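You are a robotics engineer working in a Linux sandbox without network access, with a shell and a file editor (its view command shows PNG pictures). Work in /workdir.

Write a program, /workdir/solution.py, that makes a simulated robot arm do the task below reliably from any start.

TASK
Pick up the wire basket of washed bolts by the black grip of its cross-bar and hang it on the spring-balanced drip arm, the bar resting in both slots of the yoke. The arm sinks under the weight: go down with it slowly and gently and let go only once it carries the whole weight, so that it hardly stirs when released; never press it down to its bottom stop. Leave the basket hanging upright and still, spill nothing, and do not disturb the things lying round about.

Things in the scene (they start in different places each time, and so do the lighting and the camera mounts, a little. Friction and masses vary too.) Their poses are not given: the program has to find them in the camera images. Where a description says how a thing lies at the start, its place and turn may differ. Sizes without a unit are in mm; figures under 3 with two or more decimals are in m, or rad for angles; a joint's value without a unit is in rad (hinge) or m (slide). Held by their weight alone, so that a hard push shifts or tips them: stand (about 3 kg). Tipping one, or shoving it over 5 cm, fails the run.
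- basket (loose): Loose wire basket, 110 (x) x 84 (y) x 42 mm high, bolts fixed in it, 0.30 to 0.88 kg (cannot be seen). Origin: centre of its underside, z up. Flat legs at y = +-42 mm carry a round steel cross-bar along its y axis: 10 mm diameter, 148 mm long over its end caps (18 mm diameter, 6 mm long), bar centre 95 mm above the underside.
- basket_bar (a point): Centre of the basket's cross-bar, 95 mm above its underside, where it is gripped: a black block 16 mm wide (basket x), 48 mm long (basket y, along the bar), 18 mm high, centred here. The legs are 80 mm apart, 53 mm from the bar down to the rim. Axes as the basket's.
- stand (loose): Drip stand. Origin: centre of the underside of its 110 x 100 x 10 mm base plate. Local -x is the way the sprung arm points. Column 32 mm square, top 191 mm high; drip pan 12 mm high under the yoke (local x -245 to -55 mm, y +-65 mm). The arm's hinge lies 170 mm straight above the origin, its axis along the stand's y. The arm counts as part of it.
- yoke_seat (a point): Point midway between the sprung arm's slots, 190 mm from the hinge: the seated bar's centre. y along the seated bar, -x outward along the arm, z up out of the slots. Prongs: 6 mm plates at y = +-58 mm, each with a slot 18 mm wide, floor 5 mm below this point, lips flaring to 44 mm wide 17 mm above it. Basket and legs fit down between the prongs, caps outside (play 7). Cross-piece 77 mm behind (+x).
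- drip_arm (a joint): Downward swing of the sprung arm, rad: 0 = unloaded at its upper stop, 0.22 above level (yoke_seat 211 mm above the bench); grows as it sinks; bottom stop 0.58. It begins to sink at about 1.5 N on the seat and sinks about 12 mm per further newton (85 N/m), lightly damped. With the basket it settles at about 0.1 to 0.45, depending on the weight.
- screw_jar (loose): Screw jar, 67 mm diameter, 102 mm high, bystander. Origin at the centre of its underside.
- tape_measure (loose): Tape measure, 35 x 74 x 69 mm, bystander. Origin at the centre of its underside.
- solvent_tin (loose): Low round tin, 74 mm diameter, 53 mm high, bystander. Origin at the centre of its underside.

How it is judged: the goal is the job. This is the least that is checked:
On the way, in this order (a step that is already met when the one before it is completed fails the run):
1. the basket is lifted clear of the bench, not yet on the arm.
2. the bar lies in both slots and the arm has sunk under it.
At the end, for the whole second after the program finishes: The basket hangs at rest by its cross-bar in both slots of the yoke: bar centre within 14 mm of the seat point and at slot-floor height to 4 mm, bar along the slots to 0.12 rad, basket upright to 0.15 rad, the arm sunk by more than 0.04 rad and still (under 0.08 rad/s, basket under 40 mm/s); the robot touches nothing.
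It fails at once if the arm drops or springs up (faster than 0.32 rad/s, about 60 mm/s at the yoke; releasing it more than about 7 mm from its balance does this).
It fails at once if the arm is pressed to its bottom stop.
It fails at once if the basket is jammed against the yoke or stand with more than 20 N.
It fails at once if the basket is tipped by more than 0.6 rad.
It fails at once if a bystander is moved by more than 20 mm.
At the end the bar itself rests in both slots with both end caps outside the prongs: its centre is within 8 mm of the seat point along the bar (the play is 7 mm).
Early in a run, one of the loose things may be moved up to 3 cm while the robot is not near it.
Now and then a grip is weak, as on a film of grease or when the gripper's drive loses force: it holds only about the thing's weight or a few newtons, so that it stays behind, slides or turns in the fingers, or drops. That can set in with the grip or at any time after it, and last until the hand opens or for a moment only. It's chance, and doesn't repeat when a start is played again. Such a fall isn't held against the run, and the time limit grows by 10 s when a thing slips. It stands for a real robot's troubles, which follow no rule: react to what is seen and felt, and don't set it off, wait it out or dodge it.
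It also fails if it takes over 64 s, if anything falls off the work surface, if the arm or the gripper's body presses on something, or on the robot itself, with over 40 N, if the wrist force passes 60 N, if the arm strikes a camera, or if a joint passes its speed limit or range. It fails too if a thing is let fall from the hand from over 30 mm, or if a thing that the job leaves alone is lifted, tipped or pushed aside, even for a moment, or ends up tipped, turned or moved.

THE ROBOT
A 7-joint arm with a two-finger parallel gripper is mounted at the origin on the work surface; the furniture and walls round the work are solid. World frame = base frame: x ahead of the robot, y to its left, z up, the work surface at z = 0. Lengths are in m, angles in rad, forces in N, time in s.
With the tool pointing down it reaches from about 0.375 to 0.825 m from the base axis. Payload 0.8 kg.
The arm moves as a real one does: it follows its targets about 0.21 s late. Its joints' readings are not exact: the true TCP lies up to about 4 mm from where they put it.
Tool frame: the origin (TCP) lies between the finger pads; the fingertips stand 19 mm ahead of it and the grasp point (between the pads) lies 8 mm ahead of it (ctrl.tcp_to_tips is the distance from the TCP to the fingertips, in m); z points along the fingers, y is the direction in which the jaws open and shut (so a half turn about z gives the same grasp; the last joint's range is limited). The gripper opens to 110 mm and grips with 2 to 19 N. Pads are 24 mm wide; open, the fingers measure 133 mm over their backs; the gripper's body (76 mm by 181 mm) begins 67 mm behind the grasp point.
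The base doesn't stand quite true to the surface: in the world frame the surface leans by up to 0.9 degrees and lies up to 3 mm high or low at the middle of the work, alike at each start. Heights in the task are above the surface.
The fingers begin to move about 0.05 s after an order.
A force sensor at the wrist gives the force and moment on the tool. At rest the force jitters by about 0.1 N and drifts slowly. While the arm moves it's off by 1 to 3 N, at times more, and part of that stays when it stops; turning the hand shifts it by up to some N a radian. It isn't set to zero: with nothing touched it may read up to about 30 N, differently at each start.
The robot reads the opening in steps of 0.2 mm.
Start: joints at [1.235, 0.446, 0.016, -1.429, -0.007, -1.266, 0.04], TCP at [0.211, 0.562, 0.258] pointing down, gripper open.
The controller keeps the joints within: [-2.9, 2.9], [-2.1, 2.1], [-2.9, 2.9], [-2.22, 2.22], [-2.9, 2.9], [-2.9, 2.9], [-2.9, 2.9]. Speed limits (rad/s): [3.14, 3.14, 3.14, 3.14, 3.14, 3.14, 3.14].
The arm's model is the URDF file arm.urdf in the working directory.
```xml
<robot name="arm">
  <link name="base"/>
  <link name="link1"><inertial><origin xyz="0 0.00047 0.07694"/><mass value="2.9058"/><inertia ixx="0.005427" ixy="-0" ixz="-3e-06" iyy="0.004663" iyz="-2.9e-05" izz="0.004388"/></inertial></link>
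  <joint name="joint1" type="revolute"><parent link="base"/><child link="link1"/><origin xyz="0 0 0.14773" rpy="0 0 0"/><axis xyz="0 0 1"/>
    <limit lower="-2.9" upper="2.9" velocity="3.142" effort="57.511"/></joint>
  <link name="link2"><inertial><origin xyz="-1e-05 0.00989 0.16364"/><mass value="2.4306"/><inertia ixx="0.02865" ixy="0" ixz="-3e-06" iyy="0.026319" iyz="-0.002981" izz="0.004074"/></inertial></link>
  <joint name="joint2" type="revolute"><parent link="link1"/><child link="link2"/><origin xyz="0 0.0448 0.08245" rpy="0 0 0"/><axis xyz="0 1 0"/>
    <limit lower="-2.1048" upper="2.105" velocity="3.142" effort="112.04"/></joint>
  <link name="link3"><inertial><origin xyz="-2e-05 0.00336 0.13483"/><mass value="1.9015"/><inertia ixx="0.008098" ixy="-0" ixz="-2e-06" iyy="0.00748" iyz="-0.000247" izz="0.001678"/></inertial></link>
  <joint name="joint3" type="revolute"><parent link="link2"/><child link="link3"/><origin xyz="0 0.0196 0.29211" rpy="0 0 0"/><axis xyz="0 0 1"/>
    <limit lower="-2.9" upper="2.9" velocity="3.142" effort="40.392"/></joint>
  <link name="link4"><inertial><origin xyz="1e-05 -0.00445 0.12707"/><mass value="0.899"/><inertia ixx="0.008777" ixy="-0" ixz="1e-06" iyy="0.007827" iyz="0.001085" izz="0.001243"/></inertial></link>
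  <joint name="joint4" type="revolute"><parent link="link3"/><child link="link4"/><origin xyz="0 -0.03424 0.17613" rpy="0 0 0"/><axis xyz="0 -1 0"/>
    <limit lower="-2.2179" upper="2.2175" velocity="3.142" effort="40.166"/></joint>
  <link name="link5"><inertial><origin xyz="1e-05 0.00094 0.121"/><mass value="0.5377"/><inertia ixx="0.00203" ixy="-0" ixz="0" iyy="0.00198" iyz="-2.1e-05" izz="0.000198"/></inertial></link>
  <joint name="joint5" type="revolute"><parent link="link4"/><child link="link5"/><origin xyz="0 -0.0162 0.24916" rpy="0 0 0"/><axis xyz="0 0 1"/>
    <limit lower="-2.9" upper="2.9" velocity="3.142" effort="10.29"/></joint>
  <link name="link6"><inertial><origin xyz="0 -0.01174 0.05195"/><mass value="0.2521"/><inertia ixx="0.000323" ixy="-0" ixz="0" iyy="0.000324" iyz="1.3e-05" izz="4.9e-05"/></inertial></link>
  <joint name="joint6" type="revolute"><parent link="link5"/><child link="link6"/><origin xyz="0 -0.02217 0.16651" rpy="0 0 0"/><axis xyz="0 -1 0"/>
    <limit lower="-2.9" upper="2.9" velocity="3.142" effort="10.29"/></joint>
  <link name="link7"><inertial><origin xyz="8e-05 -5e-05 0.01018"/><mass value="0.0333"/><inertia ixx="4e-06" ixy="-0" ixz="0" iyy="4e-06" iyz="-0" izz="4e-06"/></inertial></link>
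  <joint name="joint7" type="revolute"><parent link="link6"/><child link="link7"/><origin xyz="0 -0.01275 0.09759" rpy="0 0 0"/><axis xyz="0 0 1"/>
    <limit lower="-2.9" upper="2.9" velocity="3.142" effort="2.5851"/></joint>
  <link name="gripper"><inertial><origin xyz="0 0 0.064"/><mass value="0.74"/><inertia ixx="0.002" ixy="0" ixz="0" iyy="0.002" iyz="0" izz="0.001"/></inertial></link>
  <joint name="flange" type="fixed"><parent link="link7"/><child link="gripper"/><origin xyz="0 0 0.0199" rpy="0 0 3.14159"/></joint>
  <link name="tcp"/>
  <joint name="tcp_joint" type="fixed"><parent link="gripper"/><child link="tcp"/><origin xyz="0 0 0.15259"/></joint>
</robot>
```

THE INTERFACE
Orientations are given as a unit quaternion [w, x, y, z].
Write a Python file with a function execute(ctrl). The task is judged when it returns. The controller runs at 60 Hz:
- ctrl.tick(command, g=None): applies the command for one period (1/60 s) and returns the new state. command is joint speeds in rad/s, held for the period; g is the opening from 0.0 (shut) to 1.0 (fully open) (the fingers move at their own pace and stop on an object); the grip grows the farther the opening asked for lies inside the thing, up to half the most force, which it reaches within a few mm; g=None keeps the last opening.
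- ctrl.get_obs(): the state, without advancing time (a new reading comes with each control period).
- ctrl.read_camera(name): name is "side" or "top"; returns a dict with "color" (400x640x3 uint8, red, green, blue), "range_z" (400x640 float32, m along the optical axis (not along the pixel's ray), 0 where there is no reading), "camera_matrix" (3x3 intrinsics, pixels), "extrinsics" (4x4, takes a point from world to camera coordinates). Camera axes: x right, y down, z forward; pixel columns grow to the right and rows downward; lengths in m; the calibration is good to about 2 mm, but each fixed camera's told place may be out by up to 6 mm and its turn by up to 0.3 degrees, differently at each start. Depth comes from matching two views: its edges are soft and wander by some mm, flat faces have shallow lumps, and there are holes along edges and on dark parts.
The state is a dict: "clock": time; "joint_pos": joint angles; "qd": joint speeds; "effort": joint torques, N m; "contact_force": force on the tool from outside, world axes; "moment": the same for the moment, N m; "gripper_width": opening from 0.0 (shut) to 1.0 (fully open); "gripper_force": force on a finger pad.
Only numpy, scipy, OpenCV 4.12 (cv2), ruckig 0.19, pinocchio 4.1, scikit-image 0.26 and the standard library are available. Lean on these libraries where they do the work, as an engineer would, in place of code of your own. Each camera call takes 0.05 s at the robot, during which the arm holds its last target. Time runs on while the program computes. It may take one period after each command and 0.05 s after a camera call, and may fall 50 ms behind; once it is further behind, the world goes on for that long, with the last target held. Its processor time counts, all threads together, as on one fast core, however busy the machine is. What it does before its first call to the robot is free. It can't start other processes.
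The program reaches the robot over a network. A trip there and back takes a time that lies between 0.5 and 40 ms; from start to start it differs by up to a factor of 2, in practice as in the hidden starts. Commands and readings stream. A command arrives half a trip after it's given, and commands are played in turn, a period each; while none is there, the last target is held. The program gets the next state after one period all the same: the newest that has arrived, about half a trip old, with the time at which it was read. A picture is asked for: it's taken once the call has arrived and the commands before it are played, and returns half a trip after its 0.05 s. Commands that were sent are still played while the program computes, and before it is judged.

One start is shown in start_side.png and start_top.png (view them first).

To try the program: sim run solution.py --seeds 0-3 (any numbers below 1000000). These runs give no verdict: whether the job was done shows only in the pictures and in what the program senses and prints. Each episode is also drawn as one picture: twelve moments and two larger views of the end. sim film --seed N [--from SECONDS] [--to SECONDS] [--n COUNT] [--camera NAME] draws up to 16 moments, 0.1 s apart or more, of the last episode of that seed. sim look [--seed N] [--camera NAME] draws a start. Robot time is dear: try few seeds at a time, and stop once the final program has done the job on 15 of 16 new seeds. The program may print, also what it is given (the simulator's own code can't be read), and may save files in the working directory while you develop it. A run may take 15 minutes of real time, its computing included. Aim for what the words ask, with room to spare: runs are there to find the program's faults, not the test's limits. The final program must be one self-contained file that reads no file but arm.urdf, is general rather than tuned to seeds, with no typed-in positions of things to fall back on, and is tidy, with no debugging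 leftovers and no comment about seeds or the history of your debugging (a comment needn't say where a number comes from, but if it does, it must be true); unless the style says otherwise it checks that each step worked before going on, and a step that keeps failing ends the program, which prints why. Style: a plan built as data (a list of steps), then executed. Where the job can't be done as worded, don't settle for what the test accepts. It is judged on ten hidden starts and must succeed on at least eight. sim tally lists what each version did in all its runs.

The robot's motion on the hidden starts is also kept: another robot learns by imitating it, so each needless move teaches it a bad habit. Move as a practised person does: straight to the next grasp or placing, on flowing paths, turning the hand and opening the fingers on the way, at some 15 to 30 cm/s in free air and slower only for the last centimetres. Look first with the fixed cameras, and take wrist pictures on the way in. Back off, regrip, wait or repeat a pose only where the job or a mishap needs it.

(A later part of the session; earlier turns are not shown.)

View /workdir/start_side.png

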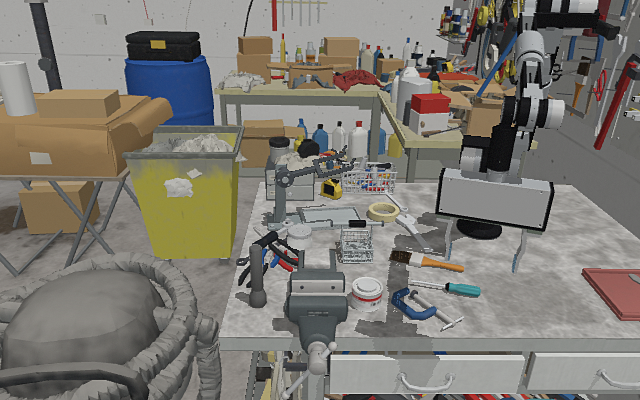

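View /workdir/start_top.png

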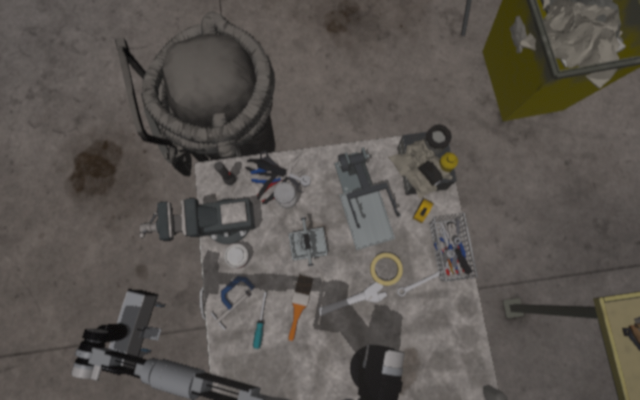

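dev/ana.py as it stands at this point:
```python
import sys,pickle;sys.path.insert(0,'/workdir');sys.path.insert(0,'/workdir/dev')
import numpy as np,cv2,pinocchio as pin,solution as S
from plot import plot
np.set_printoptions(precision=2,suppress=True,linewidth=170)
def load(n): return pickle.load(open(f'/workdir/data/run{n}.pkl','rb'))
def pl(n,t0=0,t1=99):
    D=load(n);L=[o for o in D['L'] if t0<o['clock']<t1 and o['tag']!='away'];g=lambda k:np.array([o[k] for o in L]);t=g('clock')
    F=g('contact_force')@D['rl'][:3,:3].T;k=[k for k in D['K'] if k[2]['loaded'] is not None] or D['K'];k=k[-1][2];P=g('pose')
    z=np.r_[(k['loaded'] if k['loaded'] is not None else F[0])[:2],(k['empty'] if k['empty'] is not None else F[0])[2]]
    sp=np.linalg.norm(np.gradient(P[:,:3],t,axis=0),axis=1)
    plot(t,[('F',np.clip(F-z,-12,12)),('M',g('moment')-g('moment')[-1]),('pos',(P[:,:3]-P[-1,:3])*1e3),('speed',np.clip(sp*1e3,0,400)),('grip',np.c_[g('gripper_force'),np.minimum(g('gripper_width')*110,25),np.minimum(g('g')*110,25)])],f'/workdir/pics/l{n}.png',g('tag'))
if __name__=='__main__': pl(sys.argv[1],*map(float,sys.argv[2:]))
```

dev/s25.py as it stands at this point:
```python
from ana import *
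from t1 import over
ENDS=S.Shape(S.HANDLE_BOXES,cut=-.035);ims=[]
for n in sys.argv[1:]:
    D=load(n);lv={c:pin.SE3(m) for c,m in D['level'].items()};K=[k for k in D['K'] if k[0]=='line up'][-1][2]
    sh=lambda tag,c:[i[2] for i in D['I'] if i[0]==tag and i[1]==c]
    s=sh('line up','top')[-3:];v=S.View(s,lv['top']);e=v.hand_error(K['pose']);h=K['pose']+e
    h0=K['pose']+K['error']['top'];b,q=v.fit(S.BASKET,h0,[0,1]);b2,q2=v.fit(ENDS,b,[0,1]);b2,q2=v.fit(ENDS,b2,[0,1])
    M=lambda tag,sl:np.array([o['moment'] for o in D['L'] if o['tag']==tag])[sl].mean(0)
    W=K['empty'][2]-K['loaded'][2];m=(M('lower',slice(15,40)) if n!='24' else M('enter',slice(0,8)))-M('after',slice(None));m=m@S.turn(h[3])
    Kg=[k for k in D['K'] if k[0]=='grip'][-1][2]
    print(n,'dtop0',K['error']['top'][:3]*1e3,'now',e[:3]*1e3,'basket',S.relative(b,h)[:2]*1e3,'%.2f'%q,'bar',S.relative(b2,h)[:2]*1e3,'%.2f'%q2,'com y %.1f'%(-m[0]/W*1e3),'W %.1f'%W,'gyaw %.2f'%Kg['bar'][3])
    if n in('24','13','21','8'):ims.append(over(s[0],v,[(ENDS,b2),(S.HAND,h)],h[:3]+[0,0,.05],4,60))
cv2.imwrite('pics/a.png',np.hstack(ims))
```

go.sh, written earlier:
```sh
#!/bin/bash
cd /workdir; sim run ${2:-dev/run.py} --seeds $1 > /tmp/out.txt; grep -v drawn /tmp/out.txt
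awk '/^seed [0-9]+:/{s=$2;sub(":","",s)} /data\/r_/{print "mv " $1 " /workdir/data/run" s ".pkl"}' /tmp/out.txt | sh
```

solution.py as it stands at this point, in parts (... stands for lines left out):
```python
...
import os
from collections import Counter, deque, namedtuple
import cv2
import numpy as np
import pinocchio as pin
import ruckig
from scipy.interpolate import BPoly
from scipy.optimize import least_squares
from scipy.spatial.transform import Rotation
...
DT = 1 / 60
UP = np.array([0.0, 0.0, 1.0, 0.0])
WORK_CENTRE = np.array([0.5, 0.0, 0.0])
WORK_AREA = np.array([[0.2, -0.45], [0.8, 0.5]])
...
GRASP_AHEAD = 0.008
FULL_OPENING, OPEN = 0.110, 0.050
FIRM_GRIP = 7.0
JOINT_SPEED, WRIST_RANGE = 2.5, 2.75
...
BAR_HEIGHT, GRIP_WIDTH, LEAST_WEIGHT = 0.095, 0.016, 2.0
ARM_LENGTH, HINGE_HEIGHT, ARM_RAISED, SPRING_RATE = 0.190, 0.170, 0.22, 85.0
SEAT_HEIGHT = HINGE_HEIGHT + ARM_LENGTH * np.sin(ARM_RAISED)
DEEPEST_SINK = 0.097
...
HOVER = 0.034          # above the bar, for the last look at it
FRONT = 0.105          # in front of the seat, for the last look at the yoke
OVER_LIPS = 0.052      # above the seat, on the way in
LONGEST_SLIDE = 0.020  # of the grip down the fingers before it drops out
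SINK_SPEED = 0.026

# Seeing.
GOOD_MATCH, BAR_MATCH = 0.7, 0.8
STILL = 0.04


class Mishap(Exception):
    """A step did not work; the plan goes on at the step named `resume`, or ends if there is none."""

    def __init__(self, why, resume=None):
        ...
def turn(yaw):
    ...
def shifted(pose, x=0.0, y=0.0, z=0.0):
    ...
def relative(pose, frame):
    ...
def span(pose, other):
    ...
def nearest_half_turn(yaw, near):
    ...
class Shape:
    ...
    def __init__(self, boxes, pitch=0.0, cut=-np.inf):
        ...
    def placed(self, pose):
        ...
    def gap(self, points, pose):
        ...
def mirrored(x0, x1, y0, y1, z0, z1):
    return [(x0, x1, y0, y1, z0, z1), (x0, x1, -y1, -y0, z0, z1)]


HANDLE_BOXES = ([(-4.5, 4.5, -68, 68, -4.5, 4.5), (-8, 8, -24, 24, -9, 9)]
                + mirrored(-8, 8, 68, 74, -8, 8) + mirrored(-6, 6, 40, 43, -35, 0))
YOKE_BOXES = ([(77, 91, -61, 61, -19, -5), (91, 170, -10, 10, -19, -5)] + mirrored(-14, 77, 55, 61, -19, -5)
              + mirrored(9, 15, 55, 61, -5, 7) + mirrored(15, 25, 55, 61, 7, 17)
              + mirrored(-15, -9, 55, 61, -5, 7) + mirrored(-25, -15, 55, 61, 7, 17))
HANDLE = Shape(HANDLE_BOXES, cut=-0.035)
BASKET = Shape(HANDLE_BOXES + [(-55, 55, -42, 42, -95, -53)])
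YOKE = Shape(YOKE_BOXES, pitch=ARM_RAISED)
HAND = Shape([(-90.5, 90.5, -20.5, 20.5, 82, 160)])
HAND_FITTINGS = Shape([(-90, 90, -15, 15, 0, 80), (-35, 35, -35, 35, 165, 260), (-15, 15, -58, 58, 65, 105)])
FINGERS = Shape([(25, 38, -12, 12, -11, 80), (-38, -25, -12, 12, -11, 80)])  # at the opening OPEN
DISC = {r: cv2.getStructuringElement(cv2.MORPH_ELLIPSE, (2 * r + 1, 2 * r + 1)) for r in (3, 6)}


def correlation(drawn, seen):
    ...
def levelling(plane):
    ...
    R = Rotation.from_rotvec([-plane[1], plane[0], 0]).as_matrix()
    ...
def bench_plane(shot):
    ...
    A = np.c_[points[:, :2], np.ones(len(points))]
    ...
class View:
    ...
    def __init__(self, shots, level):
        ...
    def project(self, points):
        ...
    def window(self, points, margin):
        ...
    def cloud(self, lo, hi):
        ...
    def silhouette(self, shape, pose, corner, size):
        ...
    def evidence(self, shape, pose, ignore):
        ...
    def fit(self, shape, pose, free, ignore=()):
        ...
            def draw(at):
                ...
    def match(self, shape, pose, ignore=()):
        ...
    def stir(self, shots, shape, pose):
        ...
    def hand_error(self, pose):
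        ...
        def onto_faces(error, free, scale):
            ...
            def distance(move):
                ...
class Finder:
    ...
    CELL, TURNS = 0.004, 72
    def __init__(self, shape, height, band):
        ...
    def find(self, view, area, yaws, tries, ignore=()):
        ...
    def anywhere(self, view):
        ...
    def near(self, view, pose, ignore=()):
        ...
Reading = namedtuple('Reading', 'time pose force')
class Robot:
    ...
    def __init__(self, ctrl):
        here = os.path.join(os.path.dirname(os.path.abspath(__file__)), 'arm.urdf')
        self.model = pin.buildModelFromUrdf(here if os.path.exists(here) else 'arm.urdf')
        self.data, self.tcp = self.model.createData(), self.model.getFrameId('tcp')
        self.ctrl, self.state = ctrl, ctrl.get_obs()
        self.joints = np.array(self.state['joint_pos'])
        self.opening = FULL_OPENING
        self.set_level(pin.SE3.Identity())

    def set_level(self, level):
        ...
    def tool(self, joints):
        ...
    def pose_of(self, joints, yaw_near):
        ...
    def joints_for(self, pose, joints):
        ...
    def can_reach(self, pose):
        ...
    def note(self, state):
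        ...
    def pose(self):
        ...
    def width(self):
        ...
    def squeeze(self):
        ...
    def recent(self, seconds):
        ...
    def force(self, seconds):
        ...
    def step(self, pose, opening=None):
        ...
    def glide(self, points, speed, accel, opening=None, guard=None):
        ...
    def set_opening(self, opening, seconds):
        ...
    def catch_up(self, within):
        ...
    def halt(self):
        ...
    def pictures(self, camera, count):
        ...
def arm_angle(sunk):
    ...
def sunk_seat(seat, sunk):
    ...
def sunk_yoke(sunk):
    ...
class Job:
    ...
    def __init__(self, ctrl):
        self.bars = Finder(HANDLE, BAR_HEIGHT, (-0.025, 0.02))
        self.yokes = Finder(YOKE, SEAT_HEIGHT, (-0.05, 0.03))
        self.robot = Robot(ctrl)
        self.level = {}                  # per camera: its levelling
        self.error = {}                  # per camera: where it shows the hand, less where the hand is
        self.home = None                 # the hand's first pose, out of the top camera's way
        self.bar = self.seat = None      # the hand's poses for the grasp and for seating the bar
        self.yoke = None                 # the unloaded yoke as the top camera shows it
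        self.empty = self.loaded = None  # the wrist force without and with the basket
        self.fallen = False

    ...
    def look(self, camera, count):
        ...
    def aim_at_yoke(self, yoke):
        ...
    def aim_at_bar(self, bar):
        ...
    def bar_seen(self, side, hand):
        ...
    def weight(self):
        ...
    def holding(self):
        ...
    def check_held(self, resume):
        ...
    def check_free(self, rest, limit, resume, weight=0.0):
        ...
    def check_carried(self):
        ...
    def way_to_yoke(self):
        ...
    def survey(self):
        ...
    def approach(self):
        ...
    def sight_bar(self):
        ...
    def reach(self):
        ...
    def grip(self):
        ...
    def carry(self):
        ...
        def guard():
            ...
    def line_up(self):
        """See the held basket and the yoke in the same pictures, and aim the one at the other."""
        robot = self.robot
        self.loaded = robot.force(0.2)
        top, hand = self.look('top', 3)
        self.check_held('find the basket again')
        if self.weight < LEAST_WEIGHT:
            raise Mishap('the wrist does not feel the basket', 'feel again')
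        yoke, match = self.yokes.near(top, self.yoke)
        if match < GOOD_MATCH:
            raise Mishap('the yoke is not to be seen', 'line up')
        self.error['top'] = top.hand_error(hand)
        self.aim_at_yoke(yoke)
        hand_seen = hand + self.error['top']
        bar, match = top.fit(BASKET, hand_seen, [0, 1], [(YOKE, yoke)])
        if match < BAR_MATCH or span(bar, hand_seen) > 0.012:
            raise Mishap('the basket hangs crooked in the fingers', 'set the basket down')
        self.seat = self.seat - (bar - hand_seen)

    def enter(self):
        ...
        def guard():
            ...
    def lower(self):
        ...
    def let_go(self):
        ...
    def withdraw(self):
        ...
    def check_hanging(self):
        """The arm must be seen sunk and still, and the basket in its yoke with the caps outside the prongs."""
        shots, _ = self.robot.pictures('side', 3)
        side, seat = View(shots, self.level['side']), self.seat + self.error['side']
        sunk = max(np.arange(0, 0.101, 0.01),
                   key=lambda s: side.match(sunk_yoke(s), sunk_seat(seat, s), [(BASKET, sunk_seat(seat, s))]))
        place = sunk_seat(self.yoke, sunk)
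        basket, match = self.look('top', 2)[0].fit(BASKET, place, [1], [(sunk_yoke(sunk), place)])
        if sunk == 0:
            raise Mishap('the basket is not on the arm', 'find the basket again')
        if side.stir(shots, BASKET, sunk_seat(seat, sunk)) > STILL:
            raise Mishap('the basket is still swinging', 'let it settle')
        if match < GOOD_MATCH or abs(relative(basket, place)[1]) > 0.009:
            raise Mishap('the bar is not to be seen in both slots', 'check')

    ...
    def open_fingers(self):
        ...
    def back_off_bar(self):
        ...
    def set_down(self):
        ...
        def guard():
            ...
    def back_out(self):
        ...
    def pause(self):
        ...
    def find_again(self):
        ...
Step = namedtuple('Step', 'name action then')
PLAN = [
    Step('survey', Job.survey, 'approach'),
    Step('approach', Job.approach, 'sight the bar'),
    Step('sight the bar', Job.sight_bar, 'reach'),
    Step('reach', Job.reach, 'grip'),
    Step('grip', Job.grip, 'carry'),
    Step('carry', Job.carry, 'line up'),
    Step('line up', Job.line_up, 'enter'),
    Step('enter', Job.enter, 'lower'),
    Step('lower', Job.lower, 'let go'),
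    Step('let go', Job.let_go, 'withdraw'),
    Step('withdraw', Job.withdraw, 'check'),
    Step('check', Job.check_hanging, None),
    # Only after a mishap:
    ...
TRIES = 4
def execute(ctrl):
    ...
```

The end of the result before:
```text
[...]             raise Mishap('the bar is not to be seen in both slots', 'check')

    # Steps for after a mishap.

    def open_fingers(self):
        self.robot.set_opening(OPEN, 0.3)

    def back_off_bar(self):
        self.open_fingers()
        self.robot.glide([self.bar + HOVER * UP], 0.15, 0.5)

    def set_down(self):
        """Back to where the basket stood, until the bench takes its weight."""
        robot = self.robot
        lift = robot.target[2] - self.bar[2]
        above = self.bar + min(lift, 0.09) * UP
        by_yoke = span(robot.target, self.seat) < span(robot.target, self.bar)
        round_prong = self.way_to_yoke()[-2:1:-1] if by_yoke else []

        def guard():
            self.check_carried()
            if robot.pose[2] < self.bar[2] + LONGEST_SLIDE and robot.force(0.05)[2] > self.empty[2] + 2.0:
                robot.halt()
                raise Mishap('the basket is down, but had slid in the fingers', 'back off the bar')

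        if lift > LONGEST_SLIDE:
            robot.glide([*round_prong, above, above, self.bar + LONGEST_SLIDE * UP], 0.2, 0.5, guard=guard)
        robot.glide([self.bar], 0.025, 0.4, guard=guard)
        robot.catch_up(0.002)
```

```bash
cd /workdir; python3 - <<'E'
s=open('solution.py').read()
def rep(a,b):
    global s
    assert s.count(a)==1,(s.count(a),a); s=s.replace(a,b)
rep('''        here = os.path.join(os.path.dirname(os.path.abspath(__file__)), 'arm.urdf')
        self.model = pin.buildModelFromUrdf(here if os.path.exists(here) else 'arm.urdf')
''','''        folder = '' if os.path.exists('arm.urdf') else os.path.dirname(__file__)
        self.model = pin.buildModelFromUrdf(os.path.join(folder, 'arm.urdf'))
''')
rep("TRIES = 4","TRIES = 5")
rep("        self.fallen = False\n","        self.fallen = False              # whether the basket has had to be found again\n")
rep("STILL = 0.04","STILL = 0.04           # share of changing pixels")
rep('''        place = sunk_seat(self.yoke, sunk)
        basket, match = self.look('top', 2)[0].fit(BASKET, place, [1], [(sunk_yoke(sunk), place)])
        if sunk == 0:''','''        if sunk == 0:''')
rep("""'let it settle')
        if match""","""'let it settle')
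        place = sunk_seat(self.yoke, sunk)
        basket, match = self.look('top', 2)[0].fit(BASKET, place, [1], [(sunk_yoke(sunk), place)])
        if match""")
open('solution.py','w').write(s)
E
cat > dev/sp.py <<'E'
from ana import *
o=[]
for n in [*range(16),21,24,25,26,28,29,30,31]:
    D=load(n);L=[x for x in D['L'] if x['tag']=='lower'];k=[k for k in D['K'] if k[0]=='lower'][-1][2]
    z=np.array([x['pose'][2] for x in L]);t=np.array([x['clock'] for x in L]);v=(z[3:]-z[:-3])/(t[3:]-t[:-3]);o.append(abs(v[z[3:]<k['seat'][2]+.005]).max()*1e3)
print(np.round(o))
E
python3 dev/sp.py; sim run solution.py --seeds 100-107
```

```text
[27. 27. 29. 27. 28. 28. 27. 29. 28. 27. 28. 27. 28. 27. 28. 28. 28. 29. 28. 27. 29. 28. 28. 28.]
seed 100: ran (21.18 s, 0.38 s of it while the program computed)
  peaks (forces smoothed over 0.04 s; joint_speed as a share of its limit): {'wrist_N': 9.68, 'joint_speed': 0.5}
  printed:
    The arm has sunk 76 mm; of 8.6 N the hand bears 0.04 N.
    18.1 s, check: the bar is not to be seen in both slots
    18.5 s, check: the bar is not to be seen in both slots
    19.0 s, check: the bar is not to be seen in both slots
    19.4 s, check: the bar is not to be seen in both slots
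    19.9 s, check: the bar is not to be seen in both slots
    Giving up at "check".
seed 101: ran (18.17 s, 0.35 s of it while the program computed)
  peaks (forces smoothed over 0.04 s; joint_speed as a share of its limit): {'wrist_N': 6.6, 'joint_speed': 0.32}
  printed:
    The arm has sunk 49 mm; of 5.9 N the hand bears 0.12 N.
    The basket hangs on the drip arm.
seed 102: ran (26.8 s, 0.5 s of it while the program computed)
  peaks (forces smoothed over 0.04 s; joint_speed as a share of its limit): {'wrist_N': 3.99, 'joint_speed': 0.5}
  printed:
    7.8 s, line up: the basket hangs crooked in the fingers
    The arm has sunk 22 mm; of 3.4 N the hand bears 0.14 N.
    The basket hangs on the drip arm.
seed 103: ran (17.12 s, 0.36 s of it while the program computed)
  peaks (forces smoothed over 0.04 s; joint_speed as a share of its limit): {'wrist_N': 4.83, 'joint_speed': 0.41}
  printed:
    The arm has sunk 31 mm; of 4.2 N the hand bears 0.18 N.
    The basket hangs on the drip arm.
seed 104: ran (21.59 s, 0.33 s of it while the program computed)
  peaks (forces smoothed over 0.04 s; joint_speed as a share of its limit): {'wrist_N': 7.03, 'joint_speed': 0.29}
  printed:
    5.5 s, carry: the basket slipped out of the fingers
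    The arm has sunk 52 mm; of 6.2 N the hand bears 0.11 N.
    The basket hangs on the drip arm.
seed 105: ran (18.68 s, 0.33 s of it while the program computed)
  peaks (forces smoothed over 0.04 s; joint_speed as a share of its limit): {'wrist_N': 8.1, 'joint_speed': 0.3}
  printed:
    The arm has sunk 61 mm; of 6.9 N the hand bears 0.08 N.
    The basket hangs on the drip arm.
seed 106: ran (17.18 s, 0.3 s of it while the program computed)
  peaks (forces smoothed over 0.04 s; joint_speed as a share of its limit): {'wrist_N': 3.91, 'joint_speed': 0.43}
  printed:
    The arm has sunk 20 mm; of 3.2 N the hand bears 0.07 N.
    The basket hangs on the drip arm.
seed 107: ran (17.09 s, 0.3 s of it while the program computed)
  peaks (forces smoothed over 0.04 s; joint_speed as a share of its limit): {'wrist_N': 5.41, 'joint_speed': 0.31}
  printed:
    The arm has sunk 37 mm; of 4.8 N the hand bears 0.12 N.
    The basket hangs on the drip arm.
seed 100 drawn, picture: /workdir/pics/film_48_100.png
seed 101 drawn, picture: /workdir/pics/film_48_101.png
seed 102 drawn, picture: /workdir/pics/film_48_102.png
seed 103 drawn, picture: /workdir/pics/film_48_103.png
seed 104 drawn, picture: /workdir/pics/film_48_104.png
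seed 105 drawn, picture: /workdir/pics/film_48_105.png
seed 106 drawn, picture: /workdir/pics/film_48_106.png
seed 107 drawn, picture: /workdir/pics/film_48_107.png
8 run
```

```bash
cd /workdir; sim film --seed 102 --from 3 --to 8 --n 16 --camera side; cp $(ls -t pics/part_*_102.png | head -1) pics/p102.png; sed -i "s/I=c.I\[-28:\]/I=[i[:2]+(dict(i[2],range_z=i[2]['range_z'].astype('f2') if i[0]=='after' else i[2]['range_z']),)+i[3:] for i in (c.I if len(c.I)<31 else c.I[:14]+c.I[-16:])]/" dev/run.py; dev/go.sh 100 | grep -v data; dev/go.sh 102 | grep -v data; python3 dev/fin.py 100 102; cp pics/a.png pics/b.png; python3 dev/s25.py 100 102 8
```

View /workdir/pics/b.png

View /workdir/pics/p102.png

```text
picture: /workdir/pics/part_6_102.png
seed 100: ran (24.68 s, 0.33 s of it while the program computed)
  peaks (forces smoothed over 0.04 s; joint_speed as a share of its limit): {'wrist_N': 9.67, 'joint_speed': 0.5}
  printed:
    The arm has sunk 76 mm; of 8.6 N the hand bears 0.04 N.
    18.0 s, check: the bar is not to be seen in both slots
    18.5 s, check: the bar is not to be seen in both slots
    18.9 s, check: the bar is not to be seen in both slots
    19.4 s, check: the bar is not to be seen in both slots
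    19.8 s, check: the bar is not to be seen in both slots
    Giving up at "check".
    end 19.8333 {'top': array([-0.003, -0.01 , -0.001,  0.   ]), 'side': array([ 0.003, -0.007, -0.001,  0.   ])}
1 run
seed 102: ran (20.29 s, 0.38 s of it while the program computed)
  peaks (forces smoothed over 0.04 s; joint_speed as a share of its limit): {'wrist_N': 3.99, 'joint_speed': 0.48}
  printed:
    The arm has sunk 23 mm; of 3.5 N the hand bears 0.12 N.
    The basket hangs on the drip arm.
    end 15.6 {'top': array([0.006, 0.003, 0.006, 0.   ]), 'side': array([ 0.002, -0.009,  0.006,  0.   ])}
1 run
100 off depth [1.4 1.2] colour [-0.6  0.7] q 0.79 swing pp um [15.6  8.4] Fz held-free -0.08 empty-free -0.02 W 8.6 arm 0.40 mishaps 4 
     dtop [ -2.8 -10.2  -0.7] dside [ 3.1 -6.7 -1.1] end 19.8
102 off depth [ 0.5 -2. ] colour [-0.5 -0.5] q 0.90 swing pp um [13.3 26.6] Fz held-free -0.11 empty-free 0.00 W 3.5 arm 0.11 mishaps 0 
     dtop [5.9 2.6 5.8] dside [ 1.9 -8.9  5.9] end 15.6
100 dtop0 [ -2.8 -10.2  -0.7] now [-3.  -9.6 -0.6] basket [ 0.2 -0.3] 0.98 bar [ 0.2 -2. ] 0.81 com y -0.8 W 8.6 gyaw 1.17
102 dtop0 [5.9 2.6 5.8] now [5.6 3.1 5.9] basket [0.3 1.2] 0.88 bar [0.6 0.5] 0.83 com y -1.0 W 3.5 gyaw -1.32
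8 dtop0 [ 3.6 -2.1  3.7] now [-1.7  0.4  5.4] basket [-0.2 -0.2] 0.98 bar [-0.6 -0.2] 0.91 com y 2.7 W 7.7 gyaw -0.33
```

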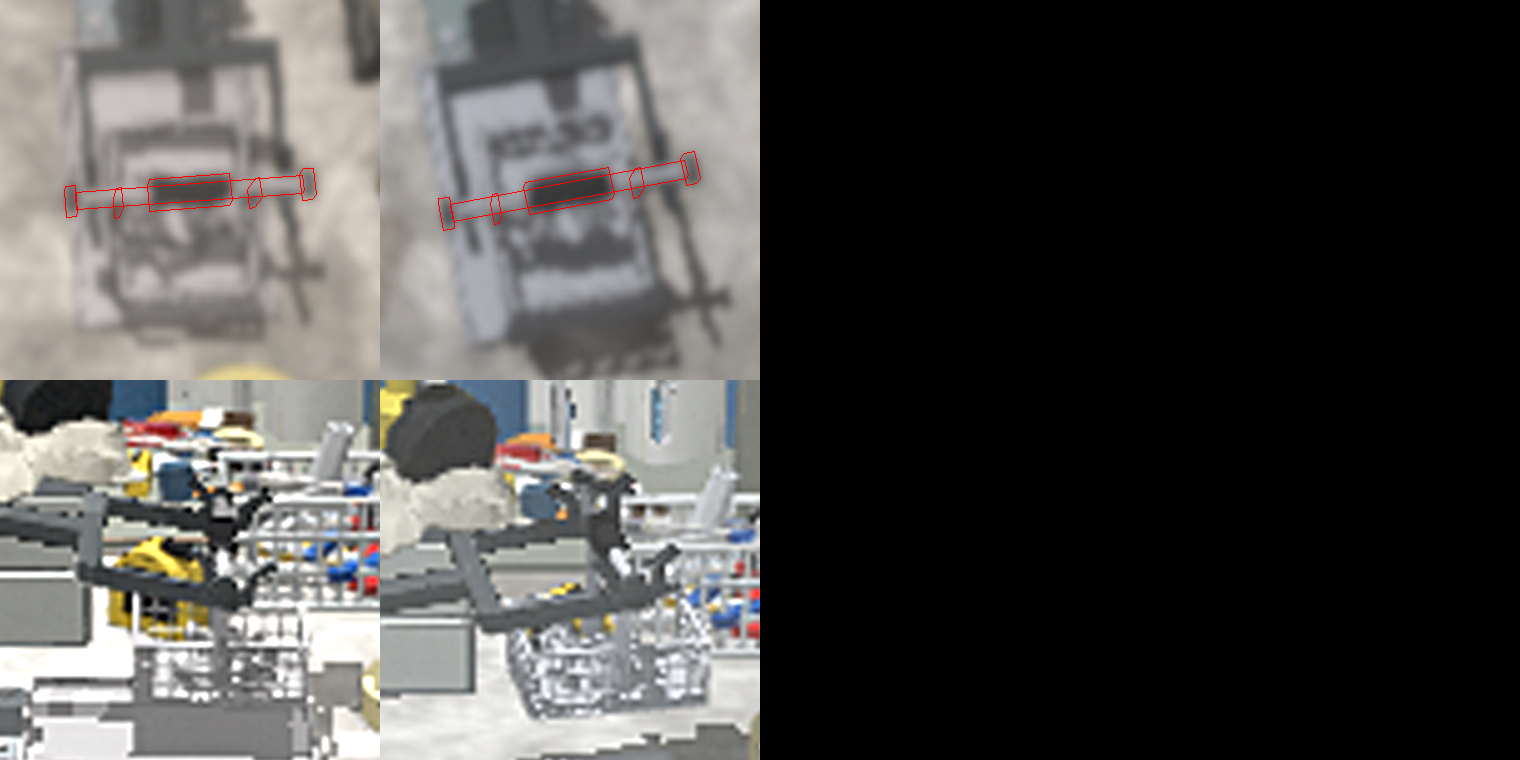

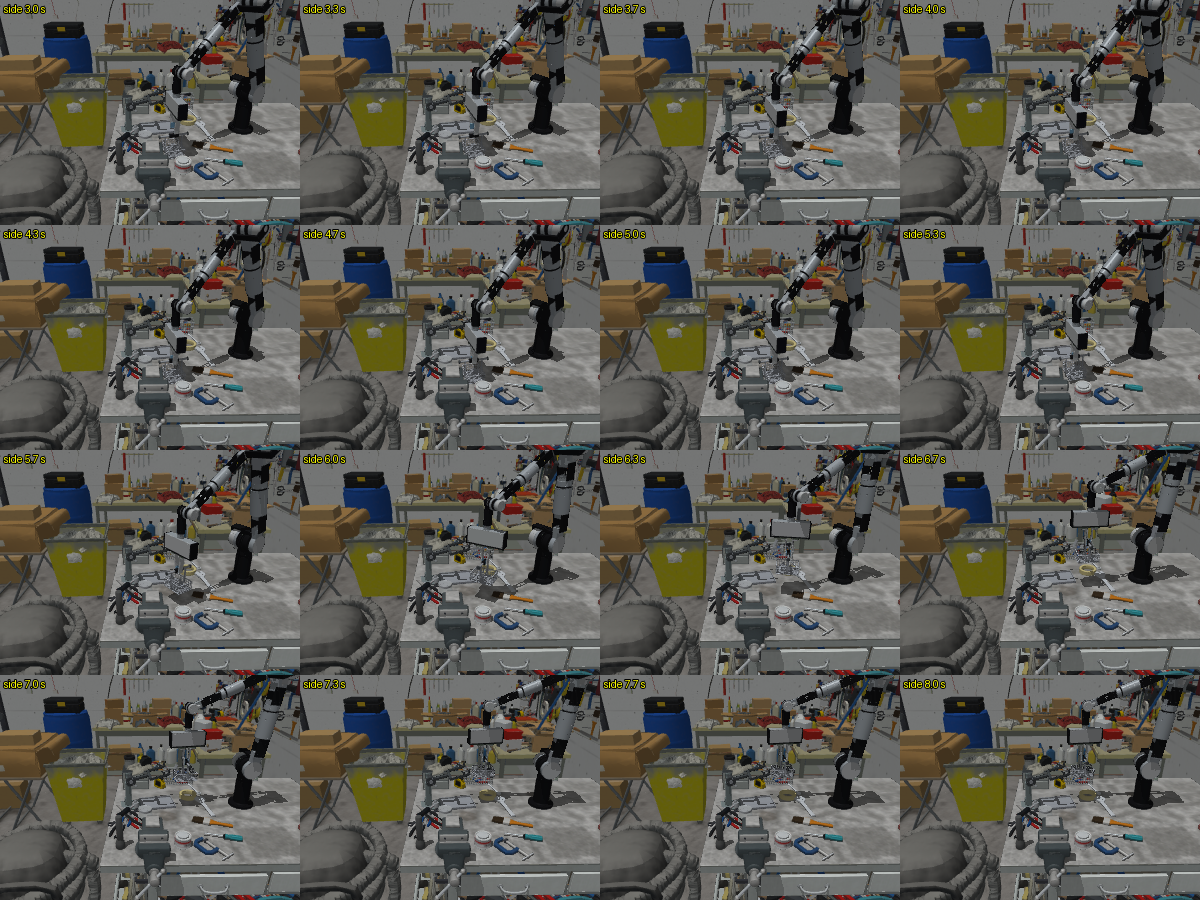

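```bash
cd /workdir; cat > dev/t6.py <<'E'
from ana import *
ims=[]
B2=S.Shape(S.HANDLE_BOXES+[(-55,55,-42,42,-95,-53)],cut=-.105)
for n in sys.argv[1:]:
    D=load(n);lv={c:pin.SE3(m) for c,m in D['level'].items()};K=[k for k in D['K'] if k[0]=='line up'][-1][2];K2=[k for k in D['K'] if k[0]=='let go'][-1][2]
    sh=lambda tag,c:[i[2] for i in D['I'] if i[0]==tag and i[1]==c]
    s=sh('line up','top')[-3:]
    if len(s)<3: continue
    v=S.View(s,lv['top']);h=K['pose']+v.hand_error(K['pose']);y,_=v.fit(S.YOKE,np.r_[(K['seat']+K['error']['top'])[:2],S.SEAT_HEIGHT,K['seat'][3]],[0,1,3])
    b,q=v.fit(S.BASKET,h,[0,1],[(S.YOKE,y)]);c,shn,us=v.evidence(S.BASKET,b,[]);d=v.silhouette(S.BASKET,b,c,shn.shape)
    one=[S.View([x],lv['top']).fit(S.BASKET,h,[0,1],[(S.YOKE,y)]) for x in s]
    out='%s hand y %.0f cam y %.0f px %.0f q %.2f'%(n,h[1]*1e3,v.eye[1]*1e3,d[us].sum(),q),S.relative(b,h)[:2]*1e3,np.array([S.relative(o[0],h)[1]*1e3 for o in one]),np.array([o[1] for o in one])
    if n in('102','2','6','15'): ims.append(cv2.resize(np.uint8(np.dstack([shn*us+.3*~us,shn*us,d*us])*255),(450,450),interpolation=0))
    s=sh('check','top')[-2:];r=[]
    if s:
        v=S.View(s,lv['top']);k=round(K2['seat'][2]-K2['pose'][2],2);p=S.sunk_seat(y,k)
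        for B in(S.BASKET,B2,S.HANDLE): b,q=v.fit(B,p,[1],[(S.sunk_yoke(k),p)]);r.append('%.1f/%.2f'%(S.relative(b,p)[1]*1e3,q))
        r.append(k)
    print(*out,'|',*r)
cv2.imwrite('pics/a.png',np.hstack(ims))
E
python3 dev/t6.py 0 1 2 3 4 5 6 7 8 9 10 11 12 13 14 15 21 24 25 26 28 29 30 31 100 102
```

View /workdir/pics/a.png

```text
0 hand y -80 cam y 99 px 247 q 0.98 [1.86 1.09] [ 1.77  0.8  -0.64] [0.96 0.96 0.96] | -1.8/0.97 -3.2/0.96 -3.4/0.88 0.02
1 hand y -63 cam y 95 px 184 q 0.98 [ 0.51 -1.18] [-0.64 -1.56 -1.68] [0.94 0.93 0.93] | 2.2/0.95 -1.5/0.96 -1.4/0.92 0.06
2 hand y -27 cam y 84 px 48 q 0.91 [ 0.89 -2.68] [-1.48 -2.56 -4.03] [0.91 0.92 0.89] | 1.3/0.95 -0.2/0.94 0.0/0.78 0.04
3 hand y -92 cam y 75 px 166 q 0.97 [ 0.51 -2.35] [-1.64 -1.91 -3.37] [0.95 0.95 0.93] | 3.4/0.95 0.2/0.96 2.5/0.89 0.06
4 hand y -94 cam y 88 px 206 q 0.97 [-0.22 -1.36] [-0.96 -1.97 -1.77] [0.94 0.94 0.93] | -0.5/0.98 -2.1/0.96 -3.8/0.87 0.02
5 hand y -86 cam y 88 px 186 q 0.96 [ 1.49 -1.86] [-1.12 -1.99 -2.36] [0.94 0.91 0.91] | -1.7/0.97 -3.4/0.96 -1.7/0.92 0.03
6 hand y -69 cam y 65 px 98 q 0.94 [ 0.35 -3.77] [-2.76 -4.22 -4.35] [0.92 0.88 0.9 ] | 1.8/0.93 -0.8/0.95 -0.3/0.90 0.06
7 hand y -95 cam y 101 px 322 q 0.98 [ 1.23 -3.71] [-3.   -4.87 -3.16] [0.95 0.96 0.97] | 0.2/0.96 -1.5/0.97 -1.0/0.91 0.05
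8 hand y -109 cam y 94 px 406 q 0.98 [-0.38 -0.01] [ 0.5   0.28 -0.75] [0.95 0.95 0.95] | 6.9/0.92 -0.6/0.98 -4.4/0.94 0.07
9 hand y -65 cam y 83 px 117 q 0.96 [ 1.35 -1.93] [-1.72 -1.49 -2.39] [0.91 0.88 0.93] | 1.5/0.95 0.0/0.94 -0.2/0.85 0.03
10 hand y -24 cam y 90 px 46 q 0.96 [-0.28 -2.07] [-2.05 -2.14 -1.92] [0.94 0.93 0.88] | -0.5/0.96 -1.7/0.96 -2.5/0.91 0.03
11 hand y -89 cam y 86 px 291 q 0.98 [-0.26  1.6 ] [1.93 1.45 1.1 ] [0.94 0.95 0.94] | 0.2/0.98 -1.9/0.98 -2.1/0.89 0.04
12 hand y -85 cam y 83 px 182 q 0.98 [0.56 0.49] [-0.09  1.16  0.74] [0.92 0.95 0.94] | 1.6/0.98 -0.7/0.97 -2.9/0.90 0.05
13 hand y -88 cam y 73 px 184 q 0.98 [0.55 2.  ] [2.44 1.7  2.05] [0.94 0.92 0.93] | 3.1/0.94 -0.7/0.96 -0.7/0.87 0.06
14 hand y -98 cam y 82 px 311 q 0.98 [0.13 0.3 ] [ 0.94  0.51 -0.24] [0.95 0.92 0.91] | 0.8/0.97 -0.6/0.96 -1.3/0.87 0.04
15 hand y 10 cam y 75 px 35 q 0.93 [0.5  1.44] [2.53 0.79 0.91] [0.87 0.69 0.83] | 0.8/0.93 0.4/0.94 0.5/0.85 0.03
21 hand y -93 cam y 80 px 176 q 0.98 [-1.01 -1.87] [-0.97 -1.47 -2.62] [0.95 0.95 0.94] | -0.6/0.94 -1.3/0.92 -0.2/0.79 0.01
24 hand y -76 cam y 91 px 182 q 0.96 [-0.72 -0.73] [-0.93 -0.9  -0.76] [0.91 0.93 0.92] | 6.0/0.86 -1.3/0.96 -2.9/0.91 0.07
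25 hand y -10 cam y 97 px 43 q 0.96 [ 0.74 -2.  ] [-0.95 -2.2  -3.06] [0.92 0.89 0.93] | 0.5/0.97 -0.8/0.95 1.6/0.90 0.04
26 hand y -82 cam y 66 px 116 q 0.97 [ 0.31 -2.34] [-2.07 -1.39 -1.86] [0.9  0.91 0.91] | 1.7/0.96 0.7/0.96 0.2/0.82 0.03
28 hand y -72 cam y 86 px 177 q 0.97 [-0.21 -2.57] [-1.46 -2.93 -2.97] [0.95 0.94 0.9 ] | 2.6/0.95 1.5/0.95 2.1/0.80 0.02
29 hand y -50 cam y 82 px 106 q 0.97 [ 1.21 -0.37] [ 0.16 -0.78 -0.72] [0.94 0.94 0.92] | 3.5/0.87 -0.3/0.94 0.5/0.81 0.07
30 hand y -50 cam y 85 px 86 q 0.97 [0.74 1.2 ] [2.27 0.27 1.01] [0.96 0.9  0.89] | -1.1/0.97 -1.8/0.97 0.4/0.91 0.03
31 hand y -32 cam y 100 px 196 q 0.96 [0.39 3.47] [3.89 3.1  3.44] [0.93 0.92 0.94] | 0.7/0.98 -0.7/0.97 2.3/0.89 0.04
100 hand y -66 cam y 87 px 185 q 0.98 [ 0.21 -0.23] [-0.78  0.27 -0.45] [0.95 0.97 0.96] | 30.4/0.75 0.4/0.96 -3.3/0.83 0.08
102 hand y -29 cam y 87 px 44 q 0.88 [0.3  1.26] [1.84 1.16 0.81] [0.89 0.85 0.83] | -1.8/0.95 -2.5/0.95 0.2/0.87 0.02
```

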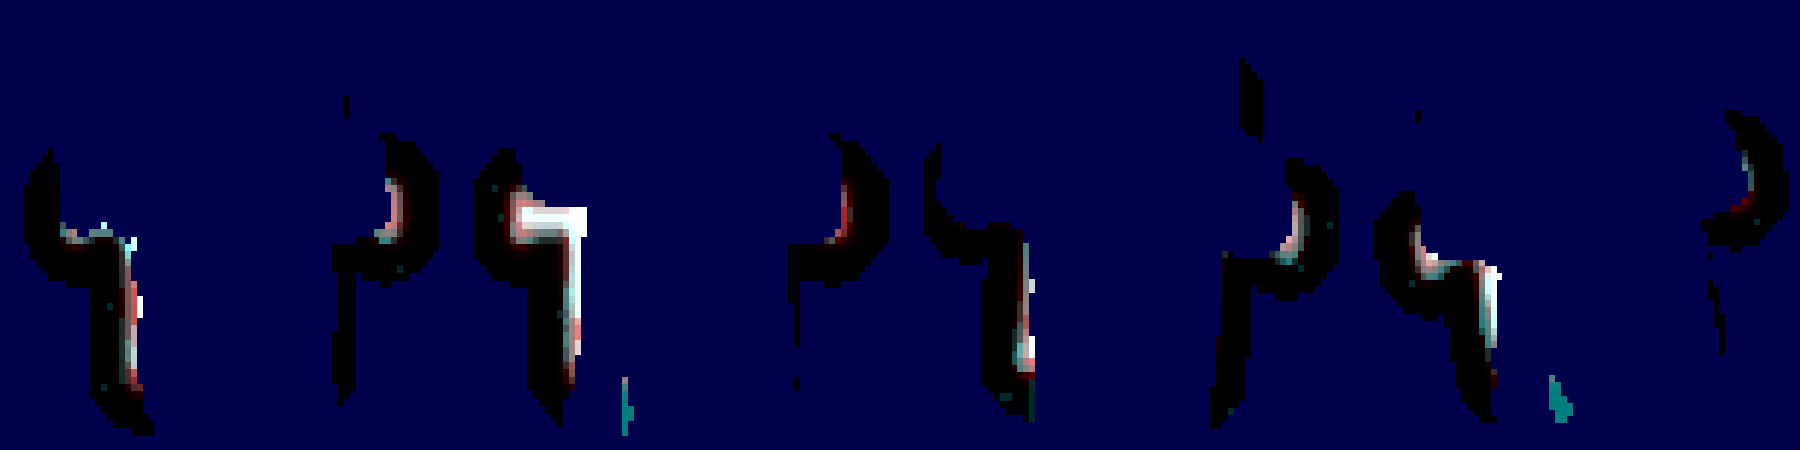

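```bash
cd /workdir; python3 - <<'E'
s=open('solution.py').read()
def rep(a,b):
    global s
    assert s.count(a)==1,(s.count(a),a); s=s.replace(a,b)
rep("BASKET = Shape(HANDLE_BOXES + [(-55, 55, -42, 42, -95, -53)])\n","BASKET = Shape(BASKET_BOXES)\nBASKET_OVER_PAN = Shape(BASKET_BOXES, cut=-0.105)\n")
rep("YOKE_BOXES = (","BASKET_BOXES = HANDLE_BOXES + [(-55, 55, -42, 42, -95, -53)]\nYOKE_BOXES = (")
rep(".fit(BASKET, place,",".fit(BASKET_OVER_PAN, place,")
rep('''        if match < BAR_MATCH or span(bar, hand_seen) > 0.012:
''','''        if match < FAINT_MATCH:  # the forearm hides it: go by the grasp, which was seen to be central
            return
        if span(bar, hand_seen) > 0.011:
''')
rep("GOOD_MATCH, BAR_MATCH = 0.7, 0.8","FAINT_MATCH, GOOD_MATCH, BAR_MATCH = 0.55, 0.7, 0.8")
rep("which was seen to be central","which was aimed at the middle")
open('solution.py','w').write(s)
E
sim run solution.py --seeds 200-207 | grep -v "printed\|drawn"
```

```text
seed 200: ran (16.7 s, 0.38 s of it while the program computed)
  peaks (forces smoothed over 0.04 s; joint_speed as a share of its limit): {'wrist_N': 3.88, 'joint_speed': 0.3}
    The arm has sunk 19 mm; of 3.2 N the hand bears 0.11 N.
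    The basket hangs on the drip arm.
seed 201: ran (17.92 s, 0.29 s of it while the program computed)
  peaks (forces smoothed over 0.04 s; joint_speed as a share of its limit): {'wrist_N': 5.92, 'joint_speed': 0.47}
    The arm has sunk 41 mm; of 5.2 N the hand bears 0.06 N.
    The basket hangs on the drip arm.
seed 202: ran (17.15 s, 0.38 s of it while the program computed)
  peaks (forces smoothed over 0.04 s; joint_speed as a share of its limit): {'wrist_N': 4.36, 'joint_speed': 0.33}
    The arm has sunk 27 mm; of 4.0 N the hand bears 0.08 N.
    The basket hangs on the drip arm.
seed 203: ran (38.17 s, 0.58 s of it while the program computed)
  peaks (forces smoothed over 0.04 s; joint_speed as a share of its limit): {'wrist_N': 16.07, 'joint_speed': 0.27}
    12.7 s, lower: the bar did not go into the slots
    17.9 s, line up: the basket hangs crooked in the fingers
    21.2 s, set the basket down: the basket is down, but had slid in the fingers
    The arm has sunk 46 mm; of 5.7 N the hand bears 0.19 N.
    The basket hangs on the drip arm.
seed 204: ran (18.62 s, 0.37 s of it while the program computed)
  peaks (forces smoothed over 0.04 s; joint_speed as a share of its limit): {'wrist_N': 8.21, 'joint_speed': 0.32}
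    The arm has sunk 64 mm; of 7.2 N the hand bears 0.03 N.
    The basket hangs on the drip arm.
seed 205: ran (16.8 s, 0.29 s of it while the program computed)
  peaks (forces smoothed over 0.04 s; joint_speed as a share of its limit): {'wrist_N': 4.73, 'joint_speed': 0.35}
    The arm has sunk 29 mm; of 4.1 N the hand bears 0.19 N.
    The basket hangs on the drip arm.
seed 206: ran (18.89 s, 0.26 s of it while the program computed)
  peaks (forces smoothed over 0.04 s; joint_speed as a share of its limit): {'wrist_N': 7.18, 'joint_speed': 0.4}
    The arm has sunk 53 mm; of 6.1 N the hand bears 0.09 N.
    The basket hangs on the drip arm.
seed 207: ran (17.42 s, 0.34 s of it while the program computed)
  peaks (forces smoothed over 0.04 s; joint_speed as a share of its limit): {'wrist_N': 5.65, 'joint_speed': 0.46}
    The arm has sunk 38 mm; of 5.0 N the hand bears 0.14 N.
    The basket hangs on the drip arm.
8 run
```

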